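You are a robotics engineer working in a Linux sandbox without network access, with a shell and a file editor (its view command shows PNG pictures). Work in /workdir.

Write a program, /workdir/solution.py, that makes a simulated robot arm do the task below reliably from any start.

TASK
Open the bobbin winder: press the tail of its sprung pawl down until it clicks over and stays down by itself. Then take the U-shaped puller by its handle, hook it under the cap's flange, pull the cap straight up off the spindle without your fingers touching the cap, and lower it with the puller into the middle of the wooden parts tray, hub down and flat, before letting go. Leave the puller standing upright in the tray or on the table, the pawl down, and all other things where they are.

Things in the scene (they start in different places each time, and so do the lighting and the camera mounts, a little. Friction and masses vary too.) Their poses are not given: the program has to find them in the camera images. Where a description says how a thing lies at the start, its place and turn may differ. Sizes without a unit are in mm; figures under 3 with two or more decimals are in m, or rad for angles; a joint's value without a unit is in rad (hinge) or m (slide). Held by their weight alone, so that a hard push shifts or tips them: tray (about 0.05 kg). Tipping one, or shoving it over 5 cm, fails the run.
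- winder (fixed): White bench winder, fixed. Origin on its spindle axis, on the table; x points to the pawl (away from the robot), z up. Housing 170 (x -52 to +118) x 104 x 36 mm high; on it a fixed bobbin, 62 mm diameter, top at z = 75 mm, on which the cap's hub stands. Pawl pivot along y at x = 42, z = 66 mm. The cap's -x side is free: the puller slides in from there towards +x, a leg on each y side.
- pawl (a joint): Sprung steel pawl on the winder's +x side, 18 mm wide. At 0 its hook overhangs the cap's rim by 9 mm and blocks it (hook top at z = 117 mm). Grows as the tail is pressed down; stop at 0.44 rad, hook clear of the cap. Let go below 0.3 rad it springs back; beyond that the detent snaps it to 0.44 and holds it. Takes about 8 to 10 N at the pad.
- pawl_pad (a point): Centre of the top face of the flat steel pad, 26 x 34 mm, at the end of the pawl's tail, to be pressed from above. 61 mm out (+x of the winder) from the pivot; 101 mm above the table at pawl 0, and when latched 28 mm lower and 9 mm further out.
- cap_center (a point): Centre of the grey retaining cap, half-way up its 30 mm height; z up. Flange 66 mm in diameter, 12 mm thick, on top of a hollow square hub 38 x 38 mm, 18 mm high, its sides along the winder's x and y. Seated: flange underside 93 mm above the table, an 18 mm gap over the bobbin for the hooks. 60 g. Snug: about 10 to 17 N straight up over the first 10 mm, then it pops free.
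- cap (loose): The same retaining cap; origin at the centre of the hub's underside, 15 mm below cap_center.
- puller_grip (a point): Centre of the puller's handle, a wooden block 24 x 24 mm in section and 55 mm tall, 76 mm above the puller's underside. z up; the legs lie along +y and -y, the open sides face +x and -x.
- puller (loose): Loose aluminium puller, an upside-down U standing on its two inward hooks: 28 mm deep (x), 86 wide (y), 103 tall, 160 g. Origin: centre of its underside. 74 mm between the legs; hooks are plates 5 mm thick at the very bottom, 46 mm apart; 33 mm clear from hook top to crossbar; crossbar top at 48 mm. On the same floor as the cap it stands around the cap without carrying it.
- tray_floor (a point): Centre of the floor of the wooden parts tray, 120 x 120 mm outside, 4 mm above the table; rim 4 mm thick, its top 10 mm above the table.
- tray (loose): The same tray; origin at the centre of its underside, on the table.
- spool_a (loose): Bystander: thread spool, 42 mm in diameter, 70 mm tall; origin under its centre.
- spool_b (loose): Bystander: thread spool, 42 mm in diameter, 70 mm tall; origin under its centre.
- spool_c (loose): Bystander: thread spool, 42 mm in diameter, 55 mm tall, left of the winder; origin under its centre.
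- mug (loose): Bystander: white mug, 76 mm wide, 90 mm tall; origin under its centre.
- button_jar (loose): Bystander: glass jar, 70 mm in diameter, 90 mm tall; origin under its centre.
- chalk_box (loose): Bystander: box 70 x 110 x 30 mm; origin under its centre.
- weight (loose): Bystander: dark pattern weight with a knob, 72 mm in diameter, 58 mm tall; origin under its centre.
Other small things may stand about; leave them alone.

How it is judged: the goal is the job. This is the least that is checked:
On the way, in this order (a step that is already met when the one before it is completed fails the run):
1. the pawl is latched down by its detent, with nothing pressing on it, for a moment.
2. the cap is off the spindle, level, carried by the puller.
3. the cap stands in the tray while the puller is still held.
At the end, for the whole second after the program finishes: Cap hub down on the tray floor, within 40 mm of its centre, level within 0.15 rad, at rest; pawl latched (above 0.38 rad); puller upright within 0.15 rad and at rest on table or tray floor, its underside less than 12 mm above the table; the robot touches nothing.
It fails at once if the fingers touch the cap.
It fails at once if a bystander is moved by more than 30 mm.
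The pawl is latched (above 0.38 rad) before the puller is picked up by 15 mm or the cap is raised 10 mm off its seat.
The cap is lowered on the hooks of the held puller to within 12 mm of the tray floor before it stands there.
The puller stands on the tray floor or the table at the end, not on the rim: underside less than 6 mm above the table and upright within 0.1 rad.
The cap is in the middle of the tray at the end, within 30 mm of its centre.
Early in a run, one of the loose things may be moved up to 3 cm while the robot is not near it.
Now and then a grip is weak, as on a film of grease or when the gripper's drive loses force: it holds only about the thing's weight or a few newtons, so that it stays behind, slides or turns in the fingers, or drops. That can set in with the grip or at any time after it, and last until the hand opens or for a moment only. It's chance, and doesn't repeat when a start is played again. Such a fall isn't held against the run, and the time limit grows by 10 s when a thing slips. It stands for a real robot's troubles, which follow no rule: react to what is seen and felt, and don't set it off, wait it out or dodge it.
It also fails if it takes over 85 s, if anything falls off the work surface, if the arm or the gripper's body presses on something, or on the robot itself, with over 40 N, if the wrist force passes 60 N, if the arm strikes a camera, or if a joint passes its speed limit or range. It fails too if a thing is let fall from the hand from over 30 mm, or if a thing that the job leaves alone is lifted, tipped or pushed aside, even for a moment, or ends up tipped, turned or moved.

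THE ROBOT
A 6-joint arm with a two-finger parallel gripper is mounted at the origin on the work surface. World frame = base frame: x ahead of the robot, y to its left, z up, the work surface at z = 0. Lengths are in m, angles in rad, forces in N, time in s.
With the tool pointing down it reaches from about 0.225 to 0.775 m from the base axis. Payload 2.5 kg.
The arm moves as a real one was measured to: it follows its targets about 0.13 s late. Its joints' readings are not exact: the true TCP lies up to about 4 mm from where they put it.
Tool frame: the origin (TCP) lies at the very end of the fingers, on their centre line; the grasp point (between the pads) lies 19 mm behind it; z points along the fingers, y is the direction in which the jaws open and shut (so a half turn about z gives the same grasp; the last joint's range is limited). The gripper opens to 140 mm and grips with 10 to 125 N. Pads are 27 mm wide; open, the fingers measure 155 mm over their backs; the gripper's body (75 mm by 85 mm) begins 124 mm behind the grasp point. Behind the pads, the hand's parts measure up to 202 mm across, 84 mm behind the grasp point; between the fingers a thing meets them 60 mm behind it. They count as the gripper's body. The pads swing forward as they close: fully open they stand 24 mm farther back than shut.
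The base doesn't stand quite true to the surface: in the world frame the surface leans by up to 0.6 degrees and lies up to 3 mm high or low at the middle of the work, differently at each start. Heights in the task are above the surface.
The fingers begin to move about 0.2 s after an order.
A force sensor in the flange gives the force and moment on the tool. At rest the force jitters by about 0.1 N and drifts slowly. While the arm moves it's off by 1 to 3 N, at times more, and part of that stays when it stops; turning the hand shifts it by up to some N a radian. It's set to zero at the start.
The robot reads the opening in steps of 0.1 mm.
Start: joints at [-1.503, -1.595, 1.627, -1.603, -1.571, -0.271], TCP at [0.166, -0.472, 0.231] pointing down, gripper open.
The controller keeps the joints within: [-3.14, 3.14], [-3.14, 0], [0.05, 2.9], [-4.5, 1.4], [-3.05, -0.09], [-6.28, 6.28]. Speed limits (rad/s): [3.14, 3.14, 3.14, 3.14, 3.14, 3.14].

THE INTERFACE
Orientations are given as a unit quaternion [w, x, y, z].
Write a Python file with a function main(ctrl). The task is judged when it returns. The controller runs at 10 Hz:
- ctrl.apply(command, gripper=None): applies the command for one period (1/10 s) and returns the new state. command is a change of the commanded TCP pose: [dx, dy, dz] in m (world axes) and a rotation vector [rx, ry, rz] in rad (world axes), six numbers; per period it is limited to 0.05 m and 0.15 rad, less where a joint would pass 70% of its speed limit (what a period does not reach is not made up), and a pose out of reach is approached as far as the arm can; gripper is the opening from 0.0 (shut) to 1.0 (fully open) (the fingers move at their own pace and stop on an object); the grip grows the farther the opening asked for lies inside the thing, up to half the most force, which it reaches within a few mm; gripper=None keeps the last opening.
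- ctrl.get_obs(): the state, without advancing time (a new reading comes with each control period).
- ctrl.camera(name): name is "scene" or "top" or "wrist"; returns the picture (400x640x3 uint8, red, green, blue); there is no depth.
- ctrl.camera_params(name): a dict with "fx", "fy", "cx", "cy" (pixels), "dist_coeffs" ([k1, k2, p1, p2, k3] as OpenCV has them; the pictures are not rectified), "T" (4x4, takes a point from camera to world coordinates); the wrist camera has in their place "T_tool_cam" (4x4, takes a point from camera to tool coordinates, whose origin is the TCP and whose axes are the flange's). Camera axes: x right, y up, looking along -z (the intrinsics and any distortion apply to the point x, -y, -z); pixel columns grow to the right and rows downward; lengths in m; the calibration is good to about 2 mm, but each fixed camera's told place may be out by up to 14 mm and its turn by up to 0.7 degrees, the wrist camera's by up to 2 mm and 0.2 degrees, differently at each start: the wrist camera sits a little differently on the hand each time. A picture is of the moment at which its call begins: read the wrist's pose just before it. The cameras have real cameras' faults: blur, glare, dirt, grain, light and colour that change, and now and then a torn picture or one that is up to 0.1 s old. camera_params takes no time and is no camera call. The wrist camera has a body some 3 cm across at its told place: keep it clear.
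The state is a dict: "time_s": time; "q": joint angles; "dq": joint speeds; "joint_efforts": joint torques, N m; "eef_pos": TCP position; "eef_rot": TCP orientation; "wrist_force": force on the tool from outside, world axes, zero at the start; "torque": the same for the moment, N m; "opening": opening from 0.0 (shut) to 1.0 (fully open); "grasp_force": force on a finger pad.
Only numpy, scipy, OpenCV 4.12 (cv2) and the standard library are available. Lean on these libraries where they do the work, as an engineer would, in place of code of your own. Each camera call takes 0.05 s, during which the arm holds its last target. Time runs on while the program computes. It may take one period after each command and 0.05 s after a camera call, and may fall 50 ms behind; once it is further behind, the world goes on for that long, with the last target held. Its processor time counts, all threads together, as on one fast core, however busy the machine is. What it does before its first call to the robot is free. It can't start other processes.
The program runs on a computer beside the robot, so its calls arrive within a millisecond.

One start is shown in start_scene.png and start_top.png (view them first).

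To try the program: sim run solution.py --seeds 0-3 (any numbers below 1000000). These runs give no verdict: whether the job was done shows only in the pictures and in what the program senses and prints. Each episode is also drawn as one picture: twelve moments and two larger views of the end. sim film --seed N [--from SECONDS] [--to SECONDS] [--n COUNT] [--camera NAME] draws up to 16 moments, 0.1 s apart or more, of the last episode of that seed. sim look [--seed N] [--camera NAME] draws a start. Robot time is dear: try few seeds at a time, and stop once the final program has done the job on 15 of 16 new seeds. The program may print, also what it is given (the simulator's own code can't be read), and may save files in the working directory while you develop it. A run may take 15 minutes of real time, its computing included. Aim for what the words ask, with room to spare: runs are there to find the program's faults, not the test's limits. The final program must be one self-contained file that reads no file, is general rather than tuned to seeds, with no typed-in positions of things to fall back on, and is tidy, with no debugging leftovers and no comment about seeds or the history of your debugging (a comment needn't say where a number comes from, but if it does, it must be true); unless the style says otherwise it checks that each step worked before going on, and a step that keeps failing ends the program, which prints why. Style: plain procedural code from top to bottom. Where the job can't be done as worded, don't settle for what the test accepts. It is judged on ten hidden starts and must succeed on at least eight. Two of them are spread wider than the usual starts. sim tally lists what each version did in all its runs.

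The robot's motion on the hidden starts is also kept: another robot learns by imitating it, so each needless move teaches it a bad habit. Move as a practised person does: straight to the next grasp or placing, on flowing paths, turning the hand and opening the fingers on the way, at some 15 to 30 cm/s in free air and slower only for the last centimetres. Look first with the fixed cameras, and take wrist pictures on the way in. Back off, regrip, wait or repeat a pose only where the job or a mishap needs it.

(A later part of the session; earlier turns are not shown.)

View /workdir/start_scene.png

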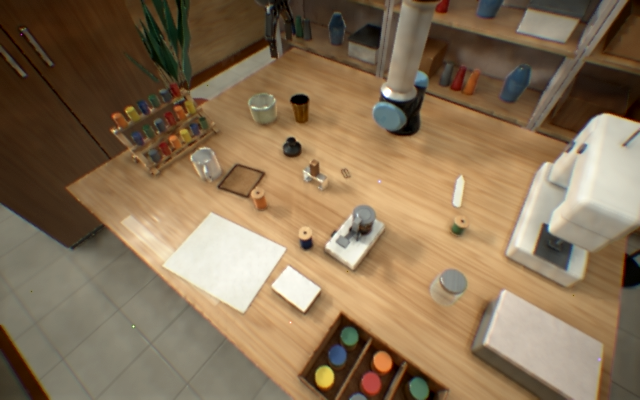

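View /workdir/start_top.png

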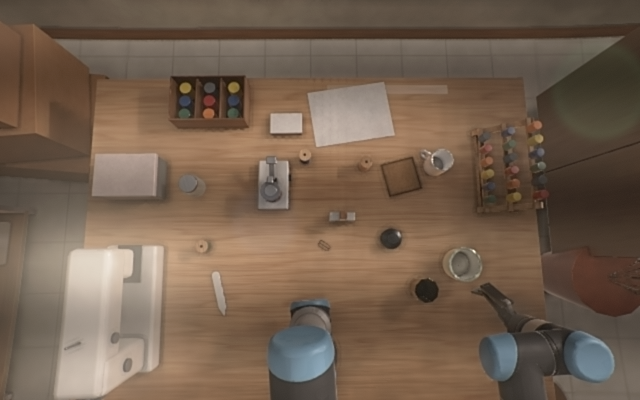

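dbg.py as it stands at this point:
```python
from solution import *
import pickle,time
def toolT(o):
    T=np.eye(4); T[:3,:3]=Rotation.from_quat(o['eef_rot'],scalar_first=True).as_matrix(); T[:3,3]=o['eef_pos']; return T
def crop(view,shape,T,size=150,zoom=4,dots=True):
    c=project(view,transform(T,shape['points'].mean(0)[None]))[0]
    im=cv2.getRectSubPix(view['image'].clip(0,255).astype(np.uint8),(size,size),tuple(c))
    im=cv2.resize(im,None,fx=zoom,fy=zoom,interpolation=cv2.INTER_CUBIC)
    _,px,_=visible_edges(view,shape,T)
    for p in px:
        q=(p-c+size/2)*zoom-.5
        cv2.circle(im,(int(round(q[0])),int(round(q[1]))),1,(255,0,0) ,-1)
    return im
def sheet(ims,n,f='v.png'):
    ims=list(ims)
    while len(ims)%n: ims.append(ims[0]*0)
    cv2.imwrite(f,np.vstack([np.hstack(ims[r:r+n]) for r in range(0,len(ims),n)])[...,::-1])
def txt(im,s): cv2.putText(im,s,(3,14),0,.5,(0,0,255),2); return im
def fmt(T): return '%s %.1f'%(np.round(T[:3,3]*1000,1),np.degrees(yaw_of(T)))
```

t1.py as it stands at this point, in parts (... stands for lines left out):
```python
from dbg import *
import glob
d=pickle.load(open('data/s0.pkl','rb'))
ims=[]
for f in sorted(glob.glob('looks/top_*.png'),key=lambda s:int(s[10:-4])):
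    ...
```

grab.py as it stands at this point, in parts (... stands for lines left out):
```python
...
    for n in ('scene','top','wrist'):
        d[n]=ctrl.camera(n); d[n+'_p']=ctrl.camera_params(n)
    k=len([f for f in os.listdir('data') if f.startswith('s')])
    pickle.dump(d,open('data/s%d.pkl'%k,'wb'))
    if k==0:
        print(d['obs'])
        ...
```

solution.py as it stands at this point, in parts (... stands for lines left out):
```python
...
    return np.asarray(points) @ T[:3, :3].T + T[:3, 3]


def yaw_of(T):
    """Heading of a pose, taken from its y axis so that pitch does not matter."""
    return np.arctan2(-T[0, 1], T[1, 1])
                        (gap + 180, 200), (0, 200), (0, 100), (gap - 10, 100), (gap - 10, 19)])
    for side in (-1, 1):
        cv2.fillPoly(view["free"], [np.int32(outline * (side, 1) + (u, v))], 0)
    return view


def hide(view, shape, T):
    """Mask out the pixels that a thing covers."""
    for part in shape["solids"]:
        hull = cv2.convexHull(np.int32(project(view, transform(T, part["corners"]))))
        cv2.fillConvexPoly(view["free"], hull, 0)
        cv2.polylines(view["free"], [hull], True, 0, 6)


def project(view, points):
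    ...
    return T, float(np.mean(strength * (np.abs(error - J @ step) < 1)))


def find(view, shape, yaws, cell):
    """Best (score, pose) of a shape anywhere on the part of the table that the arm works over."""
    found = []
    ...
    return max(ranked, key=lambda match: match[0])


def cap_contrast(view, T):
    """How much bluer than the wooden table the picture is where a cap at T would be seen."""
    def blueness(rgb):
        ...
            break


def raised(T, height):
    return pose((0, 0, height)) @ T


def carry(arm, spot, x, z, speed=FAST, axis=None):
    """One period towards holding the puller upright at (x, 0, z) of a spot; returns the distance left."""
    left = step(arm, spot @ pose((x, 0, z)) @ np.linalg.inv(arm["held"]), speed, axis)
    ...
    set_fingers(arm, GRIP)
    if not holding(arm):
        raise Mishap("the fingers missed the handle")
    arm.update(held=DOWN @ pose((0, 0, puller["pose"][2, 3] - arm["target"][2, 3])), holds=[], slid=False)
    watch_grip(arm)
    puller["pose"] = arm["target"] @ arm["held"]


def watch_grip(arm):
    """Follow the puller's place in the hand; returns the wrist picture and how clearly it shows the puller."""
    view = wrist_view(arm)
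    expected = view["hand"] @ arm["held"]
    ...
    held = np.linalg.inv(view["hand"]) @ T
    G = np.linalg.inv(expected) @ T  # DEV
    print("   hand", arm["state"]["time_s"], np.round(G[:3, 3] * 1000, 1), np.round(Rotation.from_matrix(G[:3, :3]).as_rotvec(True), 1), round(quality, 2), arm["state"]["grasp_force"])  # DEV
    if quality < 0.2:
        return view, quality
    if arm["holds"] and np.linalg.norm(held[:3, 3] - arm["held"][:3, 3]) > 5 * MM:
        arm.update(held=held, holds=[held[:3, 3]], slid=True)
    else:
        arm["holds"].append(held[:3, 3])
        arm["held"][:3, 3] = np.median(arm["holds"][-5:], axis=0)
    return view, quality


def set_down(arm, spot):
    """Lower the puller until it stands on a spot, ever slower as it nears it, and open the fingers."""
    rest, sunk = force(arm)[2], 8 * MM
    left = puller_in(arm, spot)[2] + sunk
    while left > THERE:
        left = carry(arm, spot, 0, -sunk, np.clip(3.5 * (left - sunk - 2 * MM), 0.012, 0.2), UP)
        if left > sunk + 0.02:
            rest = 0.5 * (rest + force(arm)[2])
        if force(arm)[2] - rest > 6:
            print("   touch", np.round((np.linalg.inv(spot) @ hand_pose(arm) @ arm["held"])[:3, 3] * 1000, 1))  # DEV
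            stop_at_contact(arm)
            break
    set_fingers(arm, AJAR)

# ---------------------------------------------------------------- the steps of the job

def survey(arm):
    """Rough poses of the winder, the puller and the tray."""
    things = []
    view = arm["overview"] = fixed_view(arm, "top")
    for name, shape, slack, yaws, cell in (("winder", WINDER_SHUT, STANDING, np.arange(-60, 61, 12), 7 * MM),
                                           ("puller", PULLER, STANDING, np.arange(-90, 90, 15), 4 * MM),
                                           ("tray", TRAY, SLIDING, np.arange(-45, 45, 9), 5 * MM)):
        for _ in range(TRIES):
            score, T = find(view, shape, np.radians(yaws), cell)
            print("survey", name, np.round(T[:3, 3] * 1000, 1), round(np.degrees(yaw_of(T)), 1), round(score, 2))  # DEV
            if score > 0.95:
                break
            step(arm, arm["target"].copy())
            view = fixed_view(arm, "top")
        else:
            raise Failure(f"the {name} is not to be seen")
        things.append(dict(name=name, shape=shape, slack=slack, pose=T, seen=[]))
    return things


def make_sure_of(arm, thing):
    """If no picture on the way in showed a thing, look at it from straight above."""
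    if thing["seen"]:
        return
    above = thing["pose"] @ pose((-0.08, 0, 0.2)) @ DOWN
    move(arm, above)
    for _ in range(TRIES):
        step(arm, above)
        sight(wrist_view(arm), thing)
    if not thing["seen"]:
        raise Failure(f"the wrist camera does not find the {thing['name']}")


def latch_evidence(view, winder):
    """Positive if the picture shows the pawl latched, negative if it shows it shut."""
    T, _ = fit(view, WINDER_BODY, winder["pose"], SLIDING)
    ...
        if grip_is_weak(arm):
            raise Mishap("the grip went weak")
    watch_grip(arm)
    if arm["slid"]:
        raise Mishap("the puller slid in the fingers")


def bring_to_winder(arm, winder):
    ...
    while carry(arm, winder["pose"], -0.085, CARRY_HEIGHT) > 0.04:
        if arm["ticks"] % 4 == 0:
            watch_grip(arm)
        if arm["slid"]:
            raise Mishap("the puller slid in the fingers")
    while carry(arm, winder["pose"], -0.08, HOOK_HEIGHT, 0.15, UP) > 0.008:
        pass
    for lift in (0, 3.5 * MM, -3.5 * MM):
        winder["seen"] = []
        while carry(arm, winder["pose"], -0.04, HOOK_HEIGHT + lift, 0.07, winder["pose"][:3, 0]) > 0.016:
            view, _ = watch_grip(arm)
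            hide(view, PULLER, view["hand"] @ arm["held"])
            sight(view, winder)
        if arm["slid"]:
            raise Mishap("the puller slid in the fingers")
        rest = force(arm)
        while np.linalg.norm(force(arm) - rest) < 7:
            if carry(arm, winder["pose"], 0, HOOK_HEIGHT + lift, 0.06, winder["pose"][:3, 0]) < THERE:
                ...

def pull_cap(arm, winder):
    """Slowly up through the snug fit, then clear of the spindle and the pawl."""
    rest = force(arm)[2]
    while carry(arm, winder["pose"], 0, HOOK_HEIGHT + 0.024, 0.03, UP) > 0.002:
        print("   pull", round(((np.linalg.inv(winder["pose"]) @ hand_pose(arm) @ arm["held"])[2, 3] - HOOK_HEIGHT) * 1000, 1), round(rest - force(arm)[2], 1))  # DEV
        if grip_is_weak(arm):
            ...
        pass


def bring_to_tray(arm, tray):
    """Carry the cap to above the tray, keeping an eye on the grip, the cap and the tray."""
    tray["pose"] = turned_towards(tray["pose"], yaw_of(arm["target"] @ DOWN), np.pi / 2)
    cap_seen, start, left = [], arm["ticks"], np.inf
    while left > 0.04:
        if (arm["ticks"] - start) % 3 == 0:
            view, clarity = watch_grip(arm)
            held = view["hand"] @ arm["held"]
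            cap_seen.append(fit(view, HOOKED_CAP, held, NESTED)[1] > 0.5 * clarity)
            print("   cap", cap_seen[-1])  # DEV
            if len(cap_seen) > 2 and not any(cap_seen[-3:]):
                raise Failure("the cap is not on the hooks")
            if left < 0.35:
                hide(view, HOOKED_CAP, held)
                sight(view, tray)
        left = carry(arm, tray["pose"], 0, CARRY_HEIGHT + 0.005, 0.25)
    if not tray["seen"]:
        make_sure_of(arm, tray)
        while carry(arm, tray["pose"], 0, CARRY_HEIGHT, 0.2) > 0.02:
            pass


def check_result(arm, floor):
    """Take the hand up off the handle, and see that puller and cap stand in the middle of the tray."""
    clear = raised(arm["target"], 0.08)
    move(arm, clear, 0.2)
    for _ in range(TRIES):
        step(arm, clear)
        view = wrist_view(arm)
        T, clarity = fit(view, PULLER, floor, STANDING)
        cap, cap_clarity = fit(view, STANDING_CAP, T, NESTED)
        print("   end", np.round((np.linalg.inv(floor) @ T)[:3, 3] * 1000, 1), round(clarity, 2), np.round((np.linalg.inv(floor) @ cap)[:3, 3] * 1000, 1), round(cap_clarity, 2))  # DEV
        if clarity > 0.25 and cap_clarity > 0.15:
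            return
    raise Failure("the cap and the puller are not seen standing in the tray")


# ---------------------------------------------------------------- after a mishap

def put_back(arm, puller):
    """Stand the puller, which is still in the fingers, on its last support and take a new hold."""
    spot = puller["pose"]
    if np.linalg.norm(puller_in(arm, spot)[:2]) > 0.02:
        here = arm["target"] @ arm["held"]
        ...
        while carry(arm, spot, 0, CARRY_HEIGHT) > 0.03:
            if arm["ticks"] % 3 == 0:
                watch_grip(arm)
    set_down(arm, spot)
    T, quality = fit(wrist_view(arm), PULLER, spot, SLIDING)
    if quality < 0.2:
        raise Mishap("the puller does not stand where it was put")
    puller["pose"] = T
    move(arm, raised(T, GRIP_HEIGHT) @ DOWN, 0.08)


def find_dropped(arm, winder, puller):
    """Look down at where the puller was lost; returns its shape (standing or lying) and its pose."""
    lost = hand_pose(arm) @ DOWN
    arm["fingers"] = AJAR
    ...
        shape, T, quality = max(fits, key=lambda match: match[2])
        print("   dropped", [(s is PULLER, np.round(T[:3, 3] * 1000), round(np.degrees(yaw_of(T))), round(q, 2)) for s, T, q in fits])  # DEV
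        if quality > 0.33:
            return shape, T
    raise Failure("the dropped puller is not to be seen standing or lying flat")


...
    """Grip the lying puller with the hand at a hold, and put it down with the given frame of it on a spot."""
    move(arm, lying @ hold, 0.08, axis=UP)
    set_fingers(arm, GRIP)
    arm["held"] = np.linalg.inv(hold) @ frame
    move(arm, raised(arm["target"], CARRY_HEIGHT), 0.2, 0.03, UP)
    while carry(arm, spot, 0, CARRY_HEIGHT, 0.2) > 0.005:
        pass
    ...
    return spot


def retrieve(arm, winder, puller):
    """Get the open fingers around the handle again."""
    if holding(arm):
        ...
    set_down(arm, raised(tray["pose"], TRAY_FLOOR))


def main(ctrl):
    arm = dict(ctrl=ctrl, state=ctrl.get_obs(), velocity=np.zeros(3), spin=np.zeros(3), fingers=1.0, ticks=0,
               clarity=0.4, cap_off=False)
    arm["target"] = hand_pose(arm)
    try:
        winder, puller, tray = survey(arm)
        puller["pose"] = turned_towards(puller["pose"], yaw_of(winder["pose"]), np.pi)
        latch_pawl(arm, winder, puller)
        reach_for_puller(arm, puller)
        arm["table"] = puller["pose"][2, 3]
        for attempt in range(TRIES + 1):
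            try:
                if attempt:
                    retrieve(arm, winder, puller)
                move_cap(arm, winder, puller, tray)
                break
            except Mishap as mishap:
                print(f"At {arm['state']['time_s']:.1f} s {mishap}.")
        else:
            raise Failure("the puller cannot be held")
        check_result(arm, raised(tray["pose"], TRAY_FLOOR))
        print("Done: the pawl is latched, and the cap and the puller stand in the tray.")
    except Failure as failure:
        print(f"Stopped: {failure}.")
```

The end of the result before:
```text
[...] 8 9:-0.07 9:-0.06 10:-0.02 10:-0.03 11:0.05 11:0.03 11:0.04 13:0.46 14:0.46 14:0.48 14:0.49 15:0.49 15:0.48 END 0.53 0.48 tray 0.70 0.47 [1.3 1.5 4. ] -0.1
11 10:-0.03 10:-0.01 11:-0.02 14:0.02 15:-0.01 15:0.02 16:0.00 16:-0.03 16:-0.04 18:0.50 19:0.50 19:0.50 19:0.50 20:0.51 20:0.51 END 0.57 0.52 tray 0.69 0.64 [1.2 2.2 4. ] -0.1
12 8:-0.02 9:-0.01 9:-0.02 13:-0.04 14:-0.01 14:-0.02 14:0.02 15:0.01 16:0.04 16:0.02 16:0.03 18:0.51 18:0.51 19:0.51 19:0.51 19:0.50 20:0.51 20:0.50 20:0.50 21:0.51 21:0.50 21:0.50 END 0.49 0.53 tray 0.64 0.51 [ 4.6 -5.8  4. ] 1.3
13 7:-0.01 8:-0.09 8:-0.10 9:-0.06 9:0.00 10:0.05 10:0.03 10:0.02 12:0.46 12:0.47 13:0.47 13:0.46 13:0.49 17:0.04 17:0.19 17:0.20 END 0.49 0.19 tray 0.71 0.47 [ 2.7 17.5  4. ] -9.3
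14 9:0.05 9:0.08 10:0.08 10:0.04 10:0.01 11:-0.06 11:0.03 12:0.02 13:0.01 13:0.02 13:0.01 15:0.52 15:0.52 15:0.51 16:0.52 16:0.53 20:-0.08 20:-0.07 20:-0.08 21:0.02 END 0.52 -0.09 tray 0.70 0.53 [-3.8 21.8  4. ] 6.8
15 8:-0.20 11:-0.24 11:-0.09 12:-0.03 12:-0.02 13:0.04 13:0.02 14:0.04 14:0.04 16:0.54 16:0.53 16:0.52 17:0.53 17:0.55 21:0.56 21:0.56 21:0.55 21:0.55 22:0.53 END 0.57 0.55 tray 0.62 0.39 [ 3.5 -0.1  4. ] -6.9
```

```bash
cd /workdir; python3 - <<'E'
s=open('solution.py').read()
def rep(a,b):
    global s
    assert s.count(a)==1,a
    s=s.replace(a,b)
def between(a,b,new):
    global s
    i=s.index(a); j=s.index(b,i); s=s[:i]+new+s[j:]
between('def find(view','def cap_contrast','''def find(view, thing):
    """Look for a thing anywhere on the part of the table that the arm works over; says if it was found."""
    shape, found, ranked = thing["shape"], [], []
    for y in (-0.33, 0.0, 0.33):
        found += search(view, shape, np.array([0.5, y, 0.0]), (0.28, 0.17), np.radians(thing["yaws"]), 3, thing["cell"])
    for _, T in sorted(found, key=lambda match: -match[0])[:4]:
        for score, T in search(view, shape, T[:3, 3], 0.02, yaw_of(T) + np.radians([-10, -5, 0, 5, 10])):
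            T, quality = fit(view, shape, T, SLIDING, (2, 1.5, 1))
            ranked.append((score + quality, T))
    score, T = max(ranked, key=lambda match: match[0], default=(0, None))
    print("   find", thing["name"], np.round(T[:3, 3] * 1000, 1), round(np.degrees(yaw_of(T)), 1), round(score, 2))  # DEV
    if score > 1.0:
        thing["pose"] = turned_towards(raised(T, thing["pose"][2, 3]), yaw_of(thing["pose"]), thing["symmetry"])
    return score > 1.0


''')
rep('''def raised(T, height):
    return pose((0, 0, height)) @ T


''','')
rep('''def yaw_of(T):''','''def raised(T, height):
    return pose((0, 0, height)) @ T


def yaw_of(T):''')
between('def survey(','def latch_evidence','''def survey(arm):
    """Rough poses of the winder, the puller and the tray, from the fixed cameras."""
    things = [dict(name=name, shape=shape, slack=slack, yaws=yaws, symmetry=symmetry, cell=cell, pose=pose(), seen=[])
              for name, shape, slack, yaws, symmetry, cell in (
                  ("winder", WINDER_SHUT, STANDING, range(-72, 73, 12), 2 * np.pi, 7 * MM),
                  ("puller", PULLER, STANDING, range(-90, 90, 15), np.pi, 4 * MM),
                  ("tray", TRAY, SLIDING, range(-45, 45, 9), np.pi / 2, 5 * MM))]
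    arm["overview"] = fixed_view(arm, "top")
    for thing in things:
        if not (find(arm["overview"], thing)
                or any(find(fixed_view(arm, camera), thing) for camera in ("scene", "top", "scene", "top"))):
            raise Failure(f"the {thing['name']} is not to be seen")
    return things


def make_sure_of(arm, thing):
    """For a thing that no picture on the way in showed: look for it from straight above."""
    for _ in range(TRIES):
        above = thing["pose"] @ pose((-0.08, 0, 0.2)) @ DOWN
        move(arm, above)
        for _ in range(2):
            step(arm, above)
            sight(wrist_view(arm), thing)
        if thing["seen"]:
            return
        find(wrist_view(arm), thing)
    raise Failure(f"the wrist camera does not find the {thing['name']}")


''')
rep('''holds=[], slid=False)''','''holds=[], slides=0)''')
rep('''        arm.update(held=held, holds=[held[:3, 3]], slid=True)
''','''        if abs(held[0, 2]) < 0.05:      # no more of a turn than the measurement's scatter
            held[:3, :3] = DOWN[:3, :3]
        arm.update(held=held, holds=[held[:3, 3]], slides=arm["slides"] + 1)
''')
rep('''returns the wrist picture and how clearly it shows the puller."""''','''returns the wrist picture with the puller masked out."""''')
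rep('''    if quality < 0.2:
        return view, quality
    if arm["holds"]''','''    hide(view, PULLER, T)
    if quality < 0.2:
        return view
    if arm["holds"]''')
rep('''    return view, quality


''','''    return view


def require_firm_hold(arm):
    """One short slide can be allowed for; a long, crooked or continuing one cannot."""
    if arm["slides"] > 1 or arm["held"][2, 3] > GRIP_HEIGHT + 0.02 or abs(arm["held"][0, 2]) > 0.12:
        raise Mishap("the puller is sliding in the fingers")


''')
rep('''            rest = 0.5 * (rest + force(arm)[2])
''','''            rest = 0.5 * (rest + force(arm)[2])
            if arm["ticks"] % 2 == 0 and "holds" in arm:
                watch_grip(arm)
''')
rep('''    watch_grip(arm)
    if arm["slid"]:
        raise Mishap("the puller slid in the fingers")


def bring_to_winder''','''    watch_grip(arm)
    if arm["slides"]:
        raise Mishap("the puller slid in the fingers")


def bring_to_winder''')
rep('''            watch_grip(arm)
        if arm["slid"]:
            raise Mishap("the puller slid in the fingers")
''','''            watch_grip(arm)
            require_firm_hold(arm)
''')
rep('''            view, _ = watch_grip(arm)
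            hide(view, PULLER, view["hand"] @ arm["held"])
            sight(view, winder)
        if arm["slid"]:
            raise Mishap("the puller slid in the fingers")
''','''            sight(watch_grip(arm), winder)
        require_firm_hold(arm)
''')
rep('''    rest = force(arm)[2]
    while carry(arm, winder["pose"], 0, HOOK_HEIGHT + 0.024''','''    rest, slides = force(arm)[2], arm["slides"]
    while carry(arm, winder["pose"], 0, HOOK_HEIGHT + 0.024''')
rep('''    if arm["slid"]:
        raise Mishap("the puller slid in the fingers")
    while carry''','''    if arm["slides"] > slides:
        raise Mishap("the puller slid in the fingers")
    while carry''')
between('def bring_to_tray','# ---------------------------------------------------------------- after a mishap','''def bring_to_tray(arm, tray):
    """Carry the cap to above the tray, keeping an eye on the grip, the cap and the tray."""
    tray.update(pose=turned_towards(tray["pose"], yaw_of(arm["target"] @ DOWN), np.pi / 2), seen=[])
    misses, start = 0, arm["ticks"]
    while (left := carry(arm, tray["pose"], 0, CARRY_HEIGHT + 0.005, 0.25)) > 0.04:
        if (arm["ticks"] - start) % (3 if left > 0.2 else 2) == 0:
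            view = watch_grip(arm)
            cap = view["hand"] @ arm["held"] @ pose((0, 0, -13 * MM))
            print("   cap", round(cap_contrast(view, cap), 2))  # DEV
            misses = 0 if cap_contrast(view, cap) > 0.18 or not holding(arm) else misses + 1
            if misses > 2:
                raise Failure("the cap is not on the hooks")
            if left < 0.35:
                hide(view, CAP, cap)
                sight(view, tray)
    if not tray["seen"]:
        make_sure_of(arm, tray)
        while carry(arm, tray["pose"], 0, CARRY_HEIGHT, 0.2) > 0.02:
            pass


def withdraw_and_check(arm, tray):
    """Take the hand up off the handle, and see that puller and cap stand on the tray's floor."""
    placed, clear = hand_pose(arm) @ arm["held"], raised(arm["target"], 0.08)
    move(arm, clear, 0.2)
    for _ in range(TRIES):
        step(arm, clear)
        view = wrist_view(arm)
        T, clarity = fit(view, PULLER, placed, STANDING)
        hide(view, PULLER, T)
        contrast = cap_contrast(view, T)
        hide(view, CAP, T)
        tray["seen"] = []
        sight(view, tray)
        feet = transform(np.linalg.inv(tray["pose"]) @ T, PULLER["points"])
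        print("   end", np.round((np.linalg.inv(tray["pose"]) @ T)[:3, 3] * 1000, 1), round(clarity, 2), round(contrast, 2), np.abs(feet[:, :2]).max())  # DEV
        if clarity > 0.22 and contrast > 0.22 and np.abs(feet[:, :2]).max() < 57 * MM:
            return
    raise Mishap("the cap and the puller are not seen on the tray's floor")


''')
rep('''returns its shape (standing or lying) and its pose."""''','''returns the picture, its shape (standing or lying) and its pose."""''')
rep("            return shape, T\n","            return view, shape, T\n")
between('def retrieve(','def main(','''def find_cap_in(view, puller_pose):
    """Pose of the cap if it stands between the puller's legs, or in line with them; else None."""
    hide(view, PULLER, puller_pose)
    fits = [fit(view, CAP, puller_pose @ pose((x * MM, 0, 0)), NESTED) for x in range(-48, 49, 6)]
    print("   caps", [(np.round((np.linalg.inv(puller_pose) @ T)[:2, 3] * 1000).tolist(), round(q, 2), round(float(cap_contrast(view, T)), 2)) for T, q in fits])  # DEV
    fits = [(T, quality) for T, quality in fits if quality > 0.3 and cap_contrast(view, T) > 0.22]
    return max(fits, key=lambda match: match[1])[0] if fits else None


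def retrieve(arm, winder, puller, cap):
    """Get the open fingers around the handle again, and find out where the cap is."""
    if holding(arm):
        return put_back(arm, puller)
    view, shape, T = find_dropped(arm, winder, puller)
    if shape is LYING_PULLER:
        if not cap["seated"]:
            raise Failure("the puller toppled and lost the cap")
        puller.update(pose=turned_towards(stand_up(arm, T), yaw_of(winder["pose"]), np.pi), seen=[])
        return reach_for_puller(arm, puller)
    puller["pose"] = turned_towards(T, yaw_of(winder["pose"]), np.pi)
    if T[2, 3] > arm["table"] + SEAT_HEIGHT / 2:
        cap.update(pose=raised(winder["pose"], SEAT_HEIGHT), seated=True)
    elif not cap["seated"]:
        cap["pose"] = find_cap_in(view, puller["pose"])
        if cap["pose"] is None:
            raise Failure("the cap has fallen out of the puller")
    move(arm, raised(puller["pose"], HOVER_HEIGHT - 0.02) @ DOWN, 0.2, 0.015)
    move(arm, raised(puller["pose"], GRIP_HEIGHT) @ DOWN, 0.12, axis=UP)


# ---------------------------------------------------------------- the job

def move_cap(arm, winder, puller, cap, tray):
    """From open fingers around the handle, wherever the puller stands, to the cap set down in the tray."""
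    grip_puller(arm, puller)
    if np.linalg.norm(puller_in(arm, cap["pose"])) > 0.06:
        arm["table"] = tray["pose"][2, 3] = puller["pose"][2, 3]
        lift_puller(arm, puller["pose"])
        bring_to_winder(arm, winder)
        hook_cap(arm, winder)
        puller["pose"] = cap["pose"] = raised(winder["pose"], SEAT_HEIGHT)
    else:   # after a mishap the puller already stands around the cap
        while carry(arm, cap["pose"], 0, 5 * MM, 0.04) > THERE:
            pass
        puller["pose"] = cap["pose"]
    if cap["seated"]:
        pull_cap(arm, winder)
        cap["seated"] = False
    else:
        lift_puller(arm, cap["pose"])
    bring_to_tray(arm, tray)
    set_down(arm, raised(tray["pose"], TRAY_FLOOR))
    withdraw_and_check(arm, tray)


''')
s=s[:s.index('def main(')]+'''def main(ctrl):
    arm = dict(ctrl=ctrl, state=ctrl.get_obs(), velocity=np.zeros(3), spin=np.zeros(3), fingers=1.0, ticks=0,
               clarity=0.4)
    arm["target"] = hand_pose(arm)
    try:
        winder, puller, tray = survey(arm)
        puller["pose"] = turned_towards(puller["pose"], yaw_of(winder["pose"]), np.pi)
        surveyed = winder["pose"][:2, 3].copy()
        latch_pawl(arm, winder, puller)
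        for thing in (puller, tray):    # the top camera is off by about as much for these as for the winder
            thing["pose"][:2, 3] += winder["pose"][:2, 3] - surveyed
        cap = dict(pose=raised(winder["pose"], SEAT_HEIGHT), seated=True)
        reach_for_puller(arm, puller)
        arm["table"] = puller["pose"][2, 3]
        for attempt in range(TRIES + 1):
            try:
                if attempt:
                    retrieve(arm, winder, puller, cap)
                move_cap(arm, winder, puller, cap, tray)
                print("Done: the pawl is latched, and the cap and the puller stand in the tray.")
                return
            except Mishap as mishap:
                print(f"At {arm['state']['time_s']:.1f} s {mishap}.")
        raise Failure("too many mishaps with the puller")
    except Failure as failure:
        print(f"Stopped: {failure}.")
'''
rep('''    arm["held"] = np.linalg.inv(hold) @ frame
''','''    arm["held"] = np.linalg.inv(hold) @ frame
''')
rep('''def set_down(arm, spot):''','''def set_down(arm, spot, watch=True):''')
rep('''if arm["ticks"] % 2 == 0 and "holds" in arm:''','''if watch and arm["ticks"] % 2 == 0:''')
rep('''        pass
    set_down(arm, spot)


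def stand_up''','''        pass
    set_down(arm, spot, watch=False)


def stand_up''')
open('solution.py','w').write(s)
E
(for s in $(seq 100 159); do p=$(sim look --seed $s --camera top | cut -d' ' -f2); cp $p looks/top_$s.png; done)
cat > t1.py <<'E'
from dbg import *
import glob,io,contextlib
d=pickle.load(open('data/s0.pkl','rb'))
def th(): return [dict(name=name, shape=shape, yaws=yaws, symmetry=symmetry, cell=cell, pose=pose(), seen=[]) for name, shape, yaws, symmetry, cell in (("winder", WINDER_SHUT, range(-72, 73, 12), 2 * np.pi, 7 * MM),("puller", PULLER, range(-90, 90, 15), np.pi, 4 * MM),("tray", TRAY, range(-45, 45, 9), np.pi / 2, 5 * MM))]
ims=[]
V=[(f,make_view(cv2.imread(f)[...,::-1].copy(),d['top_p'],d['top_p']['T'])) for f in sorted(glob.glob('looks/top_1??.png'))]
for k in (0,1):
    e=pickle.load(open('data/s%d.pkl'%k,'rb')); V.append(('scene',make_view(e['scene'],e['scene_p'],e['scene_p']['T'])))
for f,v in V:
    b=io.StringIO()
    with contextlib.redirect_stdout(b):
        for t in th():
            find(v,t); ims.append(crop(v,t['shape'],t['pose'],64,2))
    print(f,' '.join(b.getvalue().replace('find','').split()))
sheet(ims,15)
E
export OMP_NUM_THREADS=1 OPENBLAS_NUM_THREADS=1; python3 t1.py
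```

View /workdir/v.png

```text
looks/top_100.png winder [461.8 276. 0. ] -17.2 1.54 puller [555.1 -66.4 0. ] -2.0 1.32 tray [ 527.3 -266.7 0. ] 17.6 1.48
looks/top_101.png winder [523.6 171.4 0. ] 2.5 1.6 puller [ 542.9 -258.4 0. ] 12.4 1.22 tray [528.2 -75.6 0. ] 8.4 1.41
looks/top_102.png winder [529.4 262.2 0. ] -7.3 1.45 puller [ 545.8 -231.4 0. ] 25.7 1.35 tray [518.8 39.7 0. ] -12.8 1.36
looks/top_103.png winder [594.2 159.6 0. ] 14.5 1.6 puller [ 479.7 -362.3 0. ] -21.7 1.21 tray [ 456.9 -208.9 0. ] -0.5 1.57
looks/top_104.png winder [596.6 168.5 0. ] -15.5 1.61 puller [ 645.2 -307.5 0. ] -2.6 1.39 tray [504. -32.9 0. ] -15.9 1.48
looks/top_105.png winder [602.3 190. 0. ] -1.1 1.5 puller [456.4 -18.9 0. ] 4.0 1.38 tray [ 532.9 -352.2 0. ] 0.8 1.47
looks/top_106.png winder [455.9 73. 0. ] -0.5 1.53 puller [ 539.2 -342.7 0. ] 1.3 1.33 tray [ 456.4 -114.1 0. ] 5.4 1.5
looks/top_107.png winder [614.3 88. 0. ] -5.8 1.55 puller [ 416.7 -149.8 0. ] -21.5 1.44 tray [ 658.7 -219.9 0. ] -11.7 1.5
looks/top_108.png winder [535.6 155.3 0. ] 1.5 1.57 puller [467.8 -84.6 0. ] -7.2 1.34 tray [ 569.8 -374.1 0. ] -15.7 1.61
looks/top_109.png winder [471.4 137.5 0. ] -8.3 1.62 puller [595.2 -43. 0. ] 3.9 1.36 tray [ 569.9 -213.7 0. ] 14.3 1.58
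looks/top_110.png winder [614.3 45.9 0. ] 0.3 1.55 puller [ 519.6 -233.5 0. ] 9.3 1.26 tray [ 409.6 -241.2 0. ] 0.3 1.5
looks/top_111.png winder [523.9 63.7 0. ] 6.4 1.63 puller [ 593.9 -233.1 0. ] -0.8 1.4 tray [ 441.5 -155.1 0. ] -4.9 1.3
looks/top_112.png winder [539. 118.2 0. ] -10.9 1.62 puller [ 569.9 -274.1 0. ] 0.0 1.45 tray [ 458.7 -124.2 0. ] -4.5 1.43
looks/top_113.png winder [504. -9. 0.] 3.7 1.66 puller [ 430.4 -280.7 0. ] -17.2 1.48 tray [ 548.2 -173.1 0. ] -0.9 1.45
looks/top_114.png winder [553.4 87.9 0. ] 6.8 1.66 puller [ 429.3 -410.8 0. ] -27.6 1.17 tray [ 505.8 -141.9 0. ] -12.4 1.6
looks/top_115.png winder [555.8 266.8 0. ] 13.5 1.42 puller [ 486.5 -425.8 0. ] -23.3 1.26 tray [530.6 -82.6 0. ] -12.5 1.31
looks/top_116.png winder [548.6 126.3 0. ] 19.1 1.51 puller [ 488.1 -185. 0. ] -52.1 1.34 tray [ 585.7 -319.2 0. ] -3.7 1.36
looks/top_117.png winder [439.1 103.9 0. ] 6.9 1.66 puller [ 424.5 -390.9 0. ] -48.5 1.37 tray [ 517.6 -210.5 0. ] 15.9 1.45
looks/top_118.png winder [496. 59.8 0. ] -10.3 1.6 puller [600.2 -88.2 0. ] -2.9 1.41 tray [ 530.2 -212. 0. ] -13.5 1.4
looks/top_119.png winder [484.2 149.7 0. ] -13.9 1.59 puller [444.1 -20.6 0. ] 22.1 1.53 tray [ 626. -266.4 0. ] -13.3 1.41
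looks/top_120.png winder [578.6 104.2 0. ] 6.7 1.54 puller [ 464.7 -120.7 0. ] -0.4 1.14 tray [ 638.1 -267.7 0. ] -17.2 1.51
looks/top_121.png winder [593.7 102.2 0. ] -14.2 1.5 puller [ 412.5 -348.6 0. ] -26.4 1.36 tray [ 587.8 -194.8 0. ] -6.5 1.35
looks/top_122.png winder [522.4 14.1 0. ] -10.8 1.57 puller [ 532. -299.8 0. ] 24.0 1.29 tray [ 559.5 -171.3 0. ] -15.9 1.44
looks/top_123.png winder [441.3 9.1 0. ] -13.3 1.64 puller [ 467.2 -204.2 0. ] 0.4 1.06 tray [ 499.9 -362.5 0. ] 0.1 1.34
looks/top_124.png winder [558.4 125.7 0. ] 9.8 1.53 puller [ 394.8 -205.1 0. ] 8.4 1.41 tray [ 587. -419.9 0. ] -6.9 1.5
looks/top_125.png winder [459.5 250. 0. ] -11.2 1.48 puller [451.2 -95.8 0. ] 1.2 1.23 tray [ 557.1 -238.2 0. ] 4.6 1.45
looks/top_126.png winder [551.3 151.8 0. ] 19.7 1.58 puller [456.3 -55.2 0. ] -28.2 1.56 tray [ 572.6 -339.8 0. ] 9.4 1.53
looks/top_127.png winder [448.4 189.7 0. ] 15.9 1.55 puller [ 548. -106. 0.] 3.2 1.25 tray [ 458.3 -320.5 0. ] 13.3 1.49
looks/top_128.png winder [609.6 201.8 0. ] -3.7 1.5 puller [594.4 -41.4 0. ] -9.4 1.53 tray [ 487.7 -230.1 0. ] 12.5 1.42
looks/top_129.png winder [541.8 138. 0. ] -9.7 1.57 puller [ 432.1 -270.6 0. ] -33.8 1.36 tray [545.7 -23.4 0. ] -4.6 1.53
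looks/top_130.png winder [455.7 47.1 0. ] -5.0 1.56 puller [ 420. -185.5 0. ] 6.5 1.43 tray [ 537.3 -363. 0. ] -4.6 1.33
looks/top_131.png winder [461.9 156.4 0. ] -14.6 1.56 puller [ 534.8 -127.2 0. ] -3.7 1.32 tray [ 523.9 -321.3 0. ] 8.1 1.45
looks/top_132.png winder [556.1 61.1 0. ] 16.3 1.6 puller [ 529.3 -406.2 0. ] 1.9 1.25 tray [433.7 -49.1 0. ] 17.6 1.39
looks/top_133.png winder [470.8 88.1 0. ] 3.5 1.53 puller [ 434.1 -324.5 0. ] -29.9 1.26 tray [ 509.1 -192.6 0. ] 8.4 1.29
looks/top_134.png winder [479.6 107.3 0. ] 11.5 1.66 puller [ 468.5 -353.5 0. ] 8.9 1.17 tray [ 618.1 -180. 0. ] 4.1 1.47
looks/top_135.png winder [524.2 132.4 0. ] 19.9 1.57 puller [ 416.1 -381.4 0. ] -19.3 1.21 tray [ 495.8 -195.2 0. ] 1.7 1.56
looks/top_136.png winder [586.4 12.9 0. ] -5.4 1.64 puller [ 420.6 -206.3 0. ] -23.3 1.55 tray [ 573.5 -297.5 0. ] 1.1 1.55
looks/top_137.png winder [523.4 83.3 0. ] 5.8 1.63 puller [ 427.8 -224.3 0. ] -45.8 1.37 tray [ 570.5 -393. 0. ] 11.6 1.5
looks/top_138.png winder [475.6 82. 0. ] 18.0 1.67 puller [554.1 -31. 0. ] 21.0 1.39 tray [ 459.4 -318.3 0. ] -4.6 1.45
looks/top_139.png winder [462.9 222.8 0. ] 15.8 1.46 puller [ 608. -214.4 0. ] -2.5 1.3 tray [ 448. -264.2 0. ] -10.3 1.19
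looks/top_140.png winder [573.1 233.3 0. ] -11.5 1.54 puller [ 660.1 -225.9 0. ] 6.5 1.35 tray [ 408. -221. 0.] -13.5 1.5
looks/top_141.png winder [513.3 202.1 0. ] -14.4 1.63 puller [ 527.1 -126. 0. ] -7.4 1.46 tray [ 410.9 -313.6 0. ] 7.5 1.29
looks/top_142.png winder [449.5 120.5 0. ] 18.6 1.68 puller [ 653.7 -361.5 0. ] 29.6 1.25 tray [524.5 -92.4 0. ] 1.8 1.52
looks/top_143.png winder [611.6 59.3 0. ] 6.5 1.63 puller [ 436.8 -170.7 0. ] 22.8 1.32 tray [ 642.1 -225.9 0. ] -4.7 1.57
looks/top_144.png winder [432.1 292.8 0. ] 0.3 1.38 puller [604.8 14.1 0. ] 4.3 1.35 tray [ 508.2 -265. 0. ] -3.0 1.45
looks/top_145.png winder [473.1 80.1 0. ] -11.5 1.65 puller [ 548.5 -270.8 0. ] -33.9 1.38 tray [480.9 -75.5 0. ] -10.3 1.48
looks/top_146.png winder [578.3 157.6 0. ] -6.7 1.5 puller [ 517.5 -157.1 0. ] -0.7 1.33 tray [ 410.7 -330.9 0. ] 14.6 1.26
looks/top_147.png winder [536.9 204.1 0. ] -4.5 1.51 puller [ 531.1 -276.8 0. ] 32.4 1.33 tray [ 490.7 -111.9 0. ] 3.9 1.55
looks/top_148.png winder [596.1 63. 0. ] 9.2 1.59 puller [ 418.2 -184.4 0. ] -29.6 1.36 tray [ 614.1 -206.7 0. ] -6.3 1.48
looks/top_149.png winder [431.2 162.3 0. ] 8.3 1.52 puller [ 480.9 -403.6 0. ] -32.2 1.23 tray [ 547.2 -175.4 0. ] 9.6 1.36
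looks/top_150.png winder [441.5 183.1 0. ] -8.5 1.51 puller [500.9 -42. 0. ] 1.3 1.12 tray [ 639. -244. 0.] 1.3 1.09
looks/top_151.png winder [430.9 142.8 0. ] 5.9 1.55 puller [ 518.1 -410.3 0. ] -36.7 1.28 tray [ 605.3 -204.8 0. ] -18.4 1.26
looks/top_152.png winder [502.5 151.3 0. ] -2.9 1.6 puller [ 547.1 -352.1 0. ] 14.1 1.28 tray [ 566.8 -216.9 0. ] -16.2 1.34
looks/top_153.png winder [513.1 209.3 0. ] 16.9 1.29 puller [ 575.9 -100.3 0. ] -11.0 1.23 tray [ 484.5 -353.7 0. ] 9.6 1.38
looks/top_154.png winder [537.3 163.5 0. ] -13.6 1.61 puller [503.6 25.3 0. ] -3.7 1.56 tray [ 605.9 -198.5 0. ] -4.5 1.61
looks/top_155.png winder [566.3 207.6 0. ] 5.1 1.59 puller [460.6 10.6 0. ] -1.6 1.43 tray [ 498.2 -423.1 0. ] -4.2 1.5
looks/top_156.png winder [556.3 41.5 0. ] -15.7 1.56 puller [ 567.7 -439. 0. ] -30.1 1.03 tray [ 459.4 -201.6 0. ] 16.7 1.29
looks/top_157.png winder [549.6 111.1 0. ] -13.3 1.63 puller [450.7 33. 0. ] 20.7 1.49 tray [ 571.2 -279.4 0. ] -11.2 1.39
looks/top_158.png winder [527.7 149.4 0. ] 3.5 1.56 puller [495.3 -18.7 0. ] 28.2 1.42 tray [ 478.9 -410. 0. ] -0.1 1.56
looks/top_159.png winder [549.3 206.3 0. ] -7.5 1.46 puller [ 561.3 -137.6 0. ] 9.3 1.23 tray [ 421.2 -292. 0. ] -14.2 1.41
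scene winder [421.2 219.1 0. ] -19.5 1.44 puller [661.9 1.4 0. ] -42.7 1.04 tray [ 400.2 -191.9 0. ] 11.1 1.57
scene winder [457.3 272.7 0. ] 17.5 1.44 puller [ 428.4 -195.4 0. ] -13.1 1.13 tray [ 598.9 -367.5 0. ] 9.0 1.57
```

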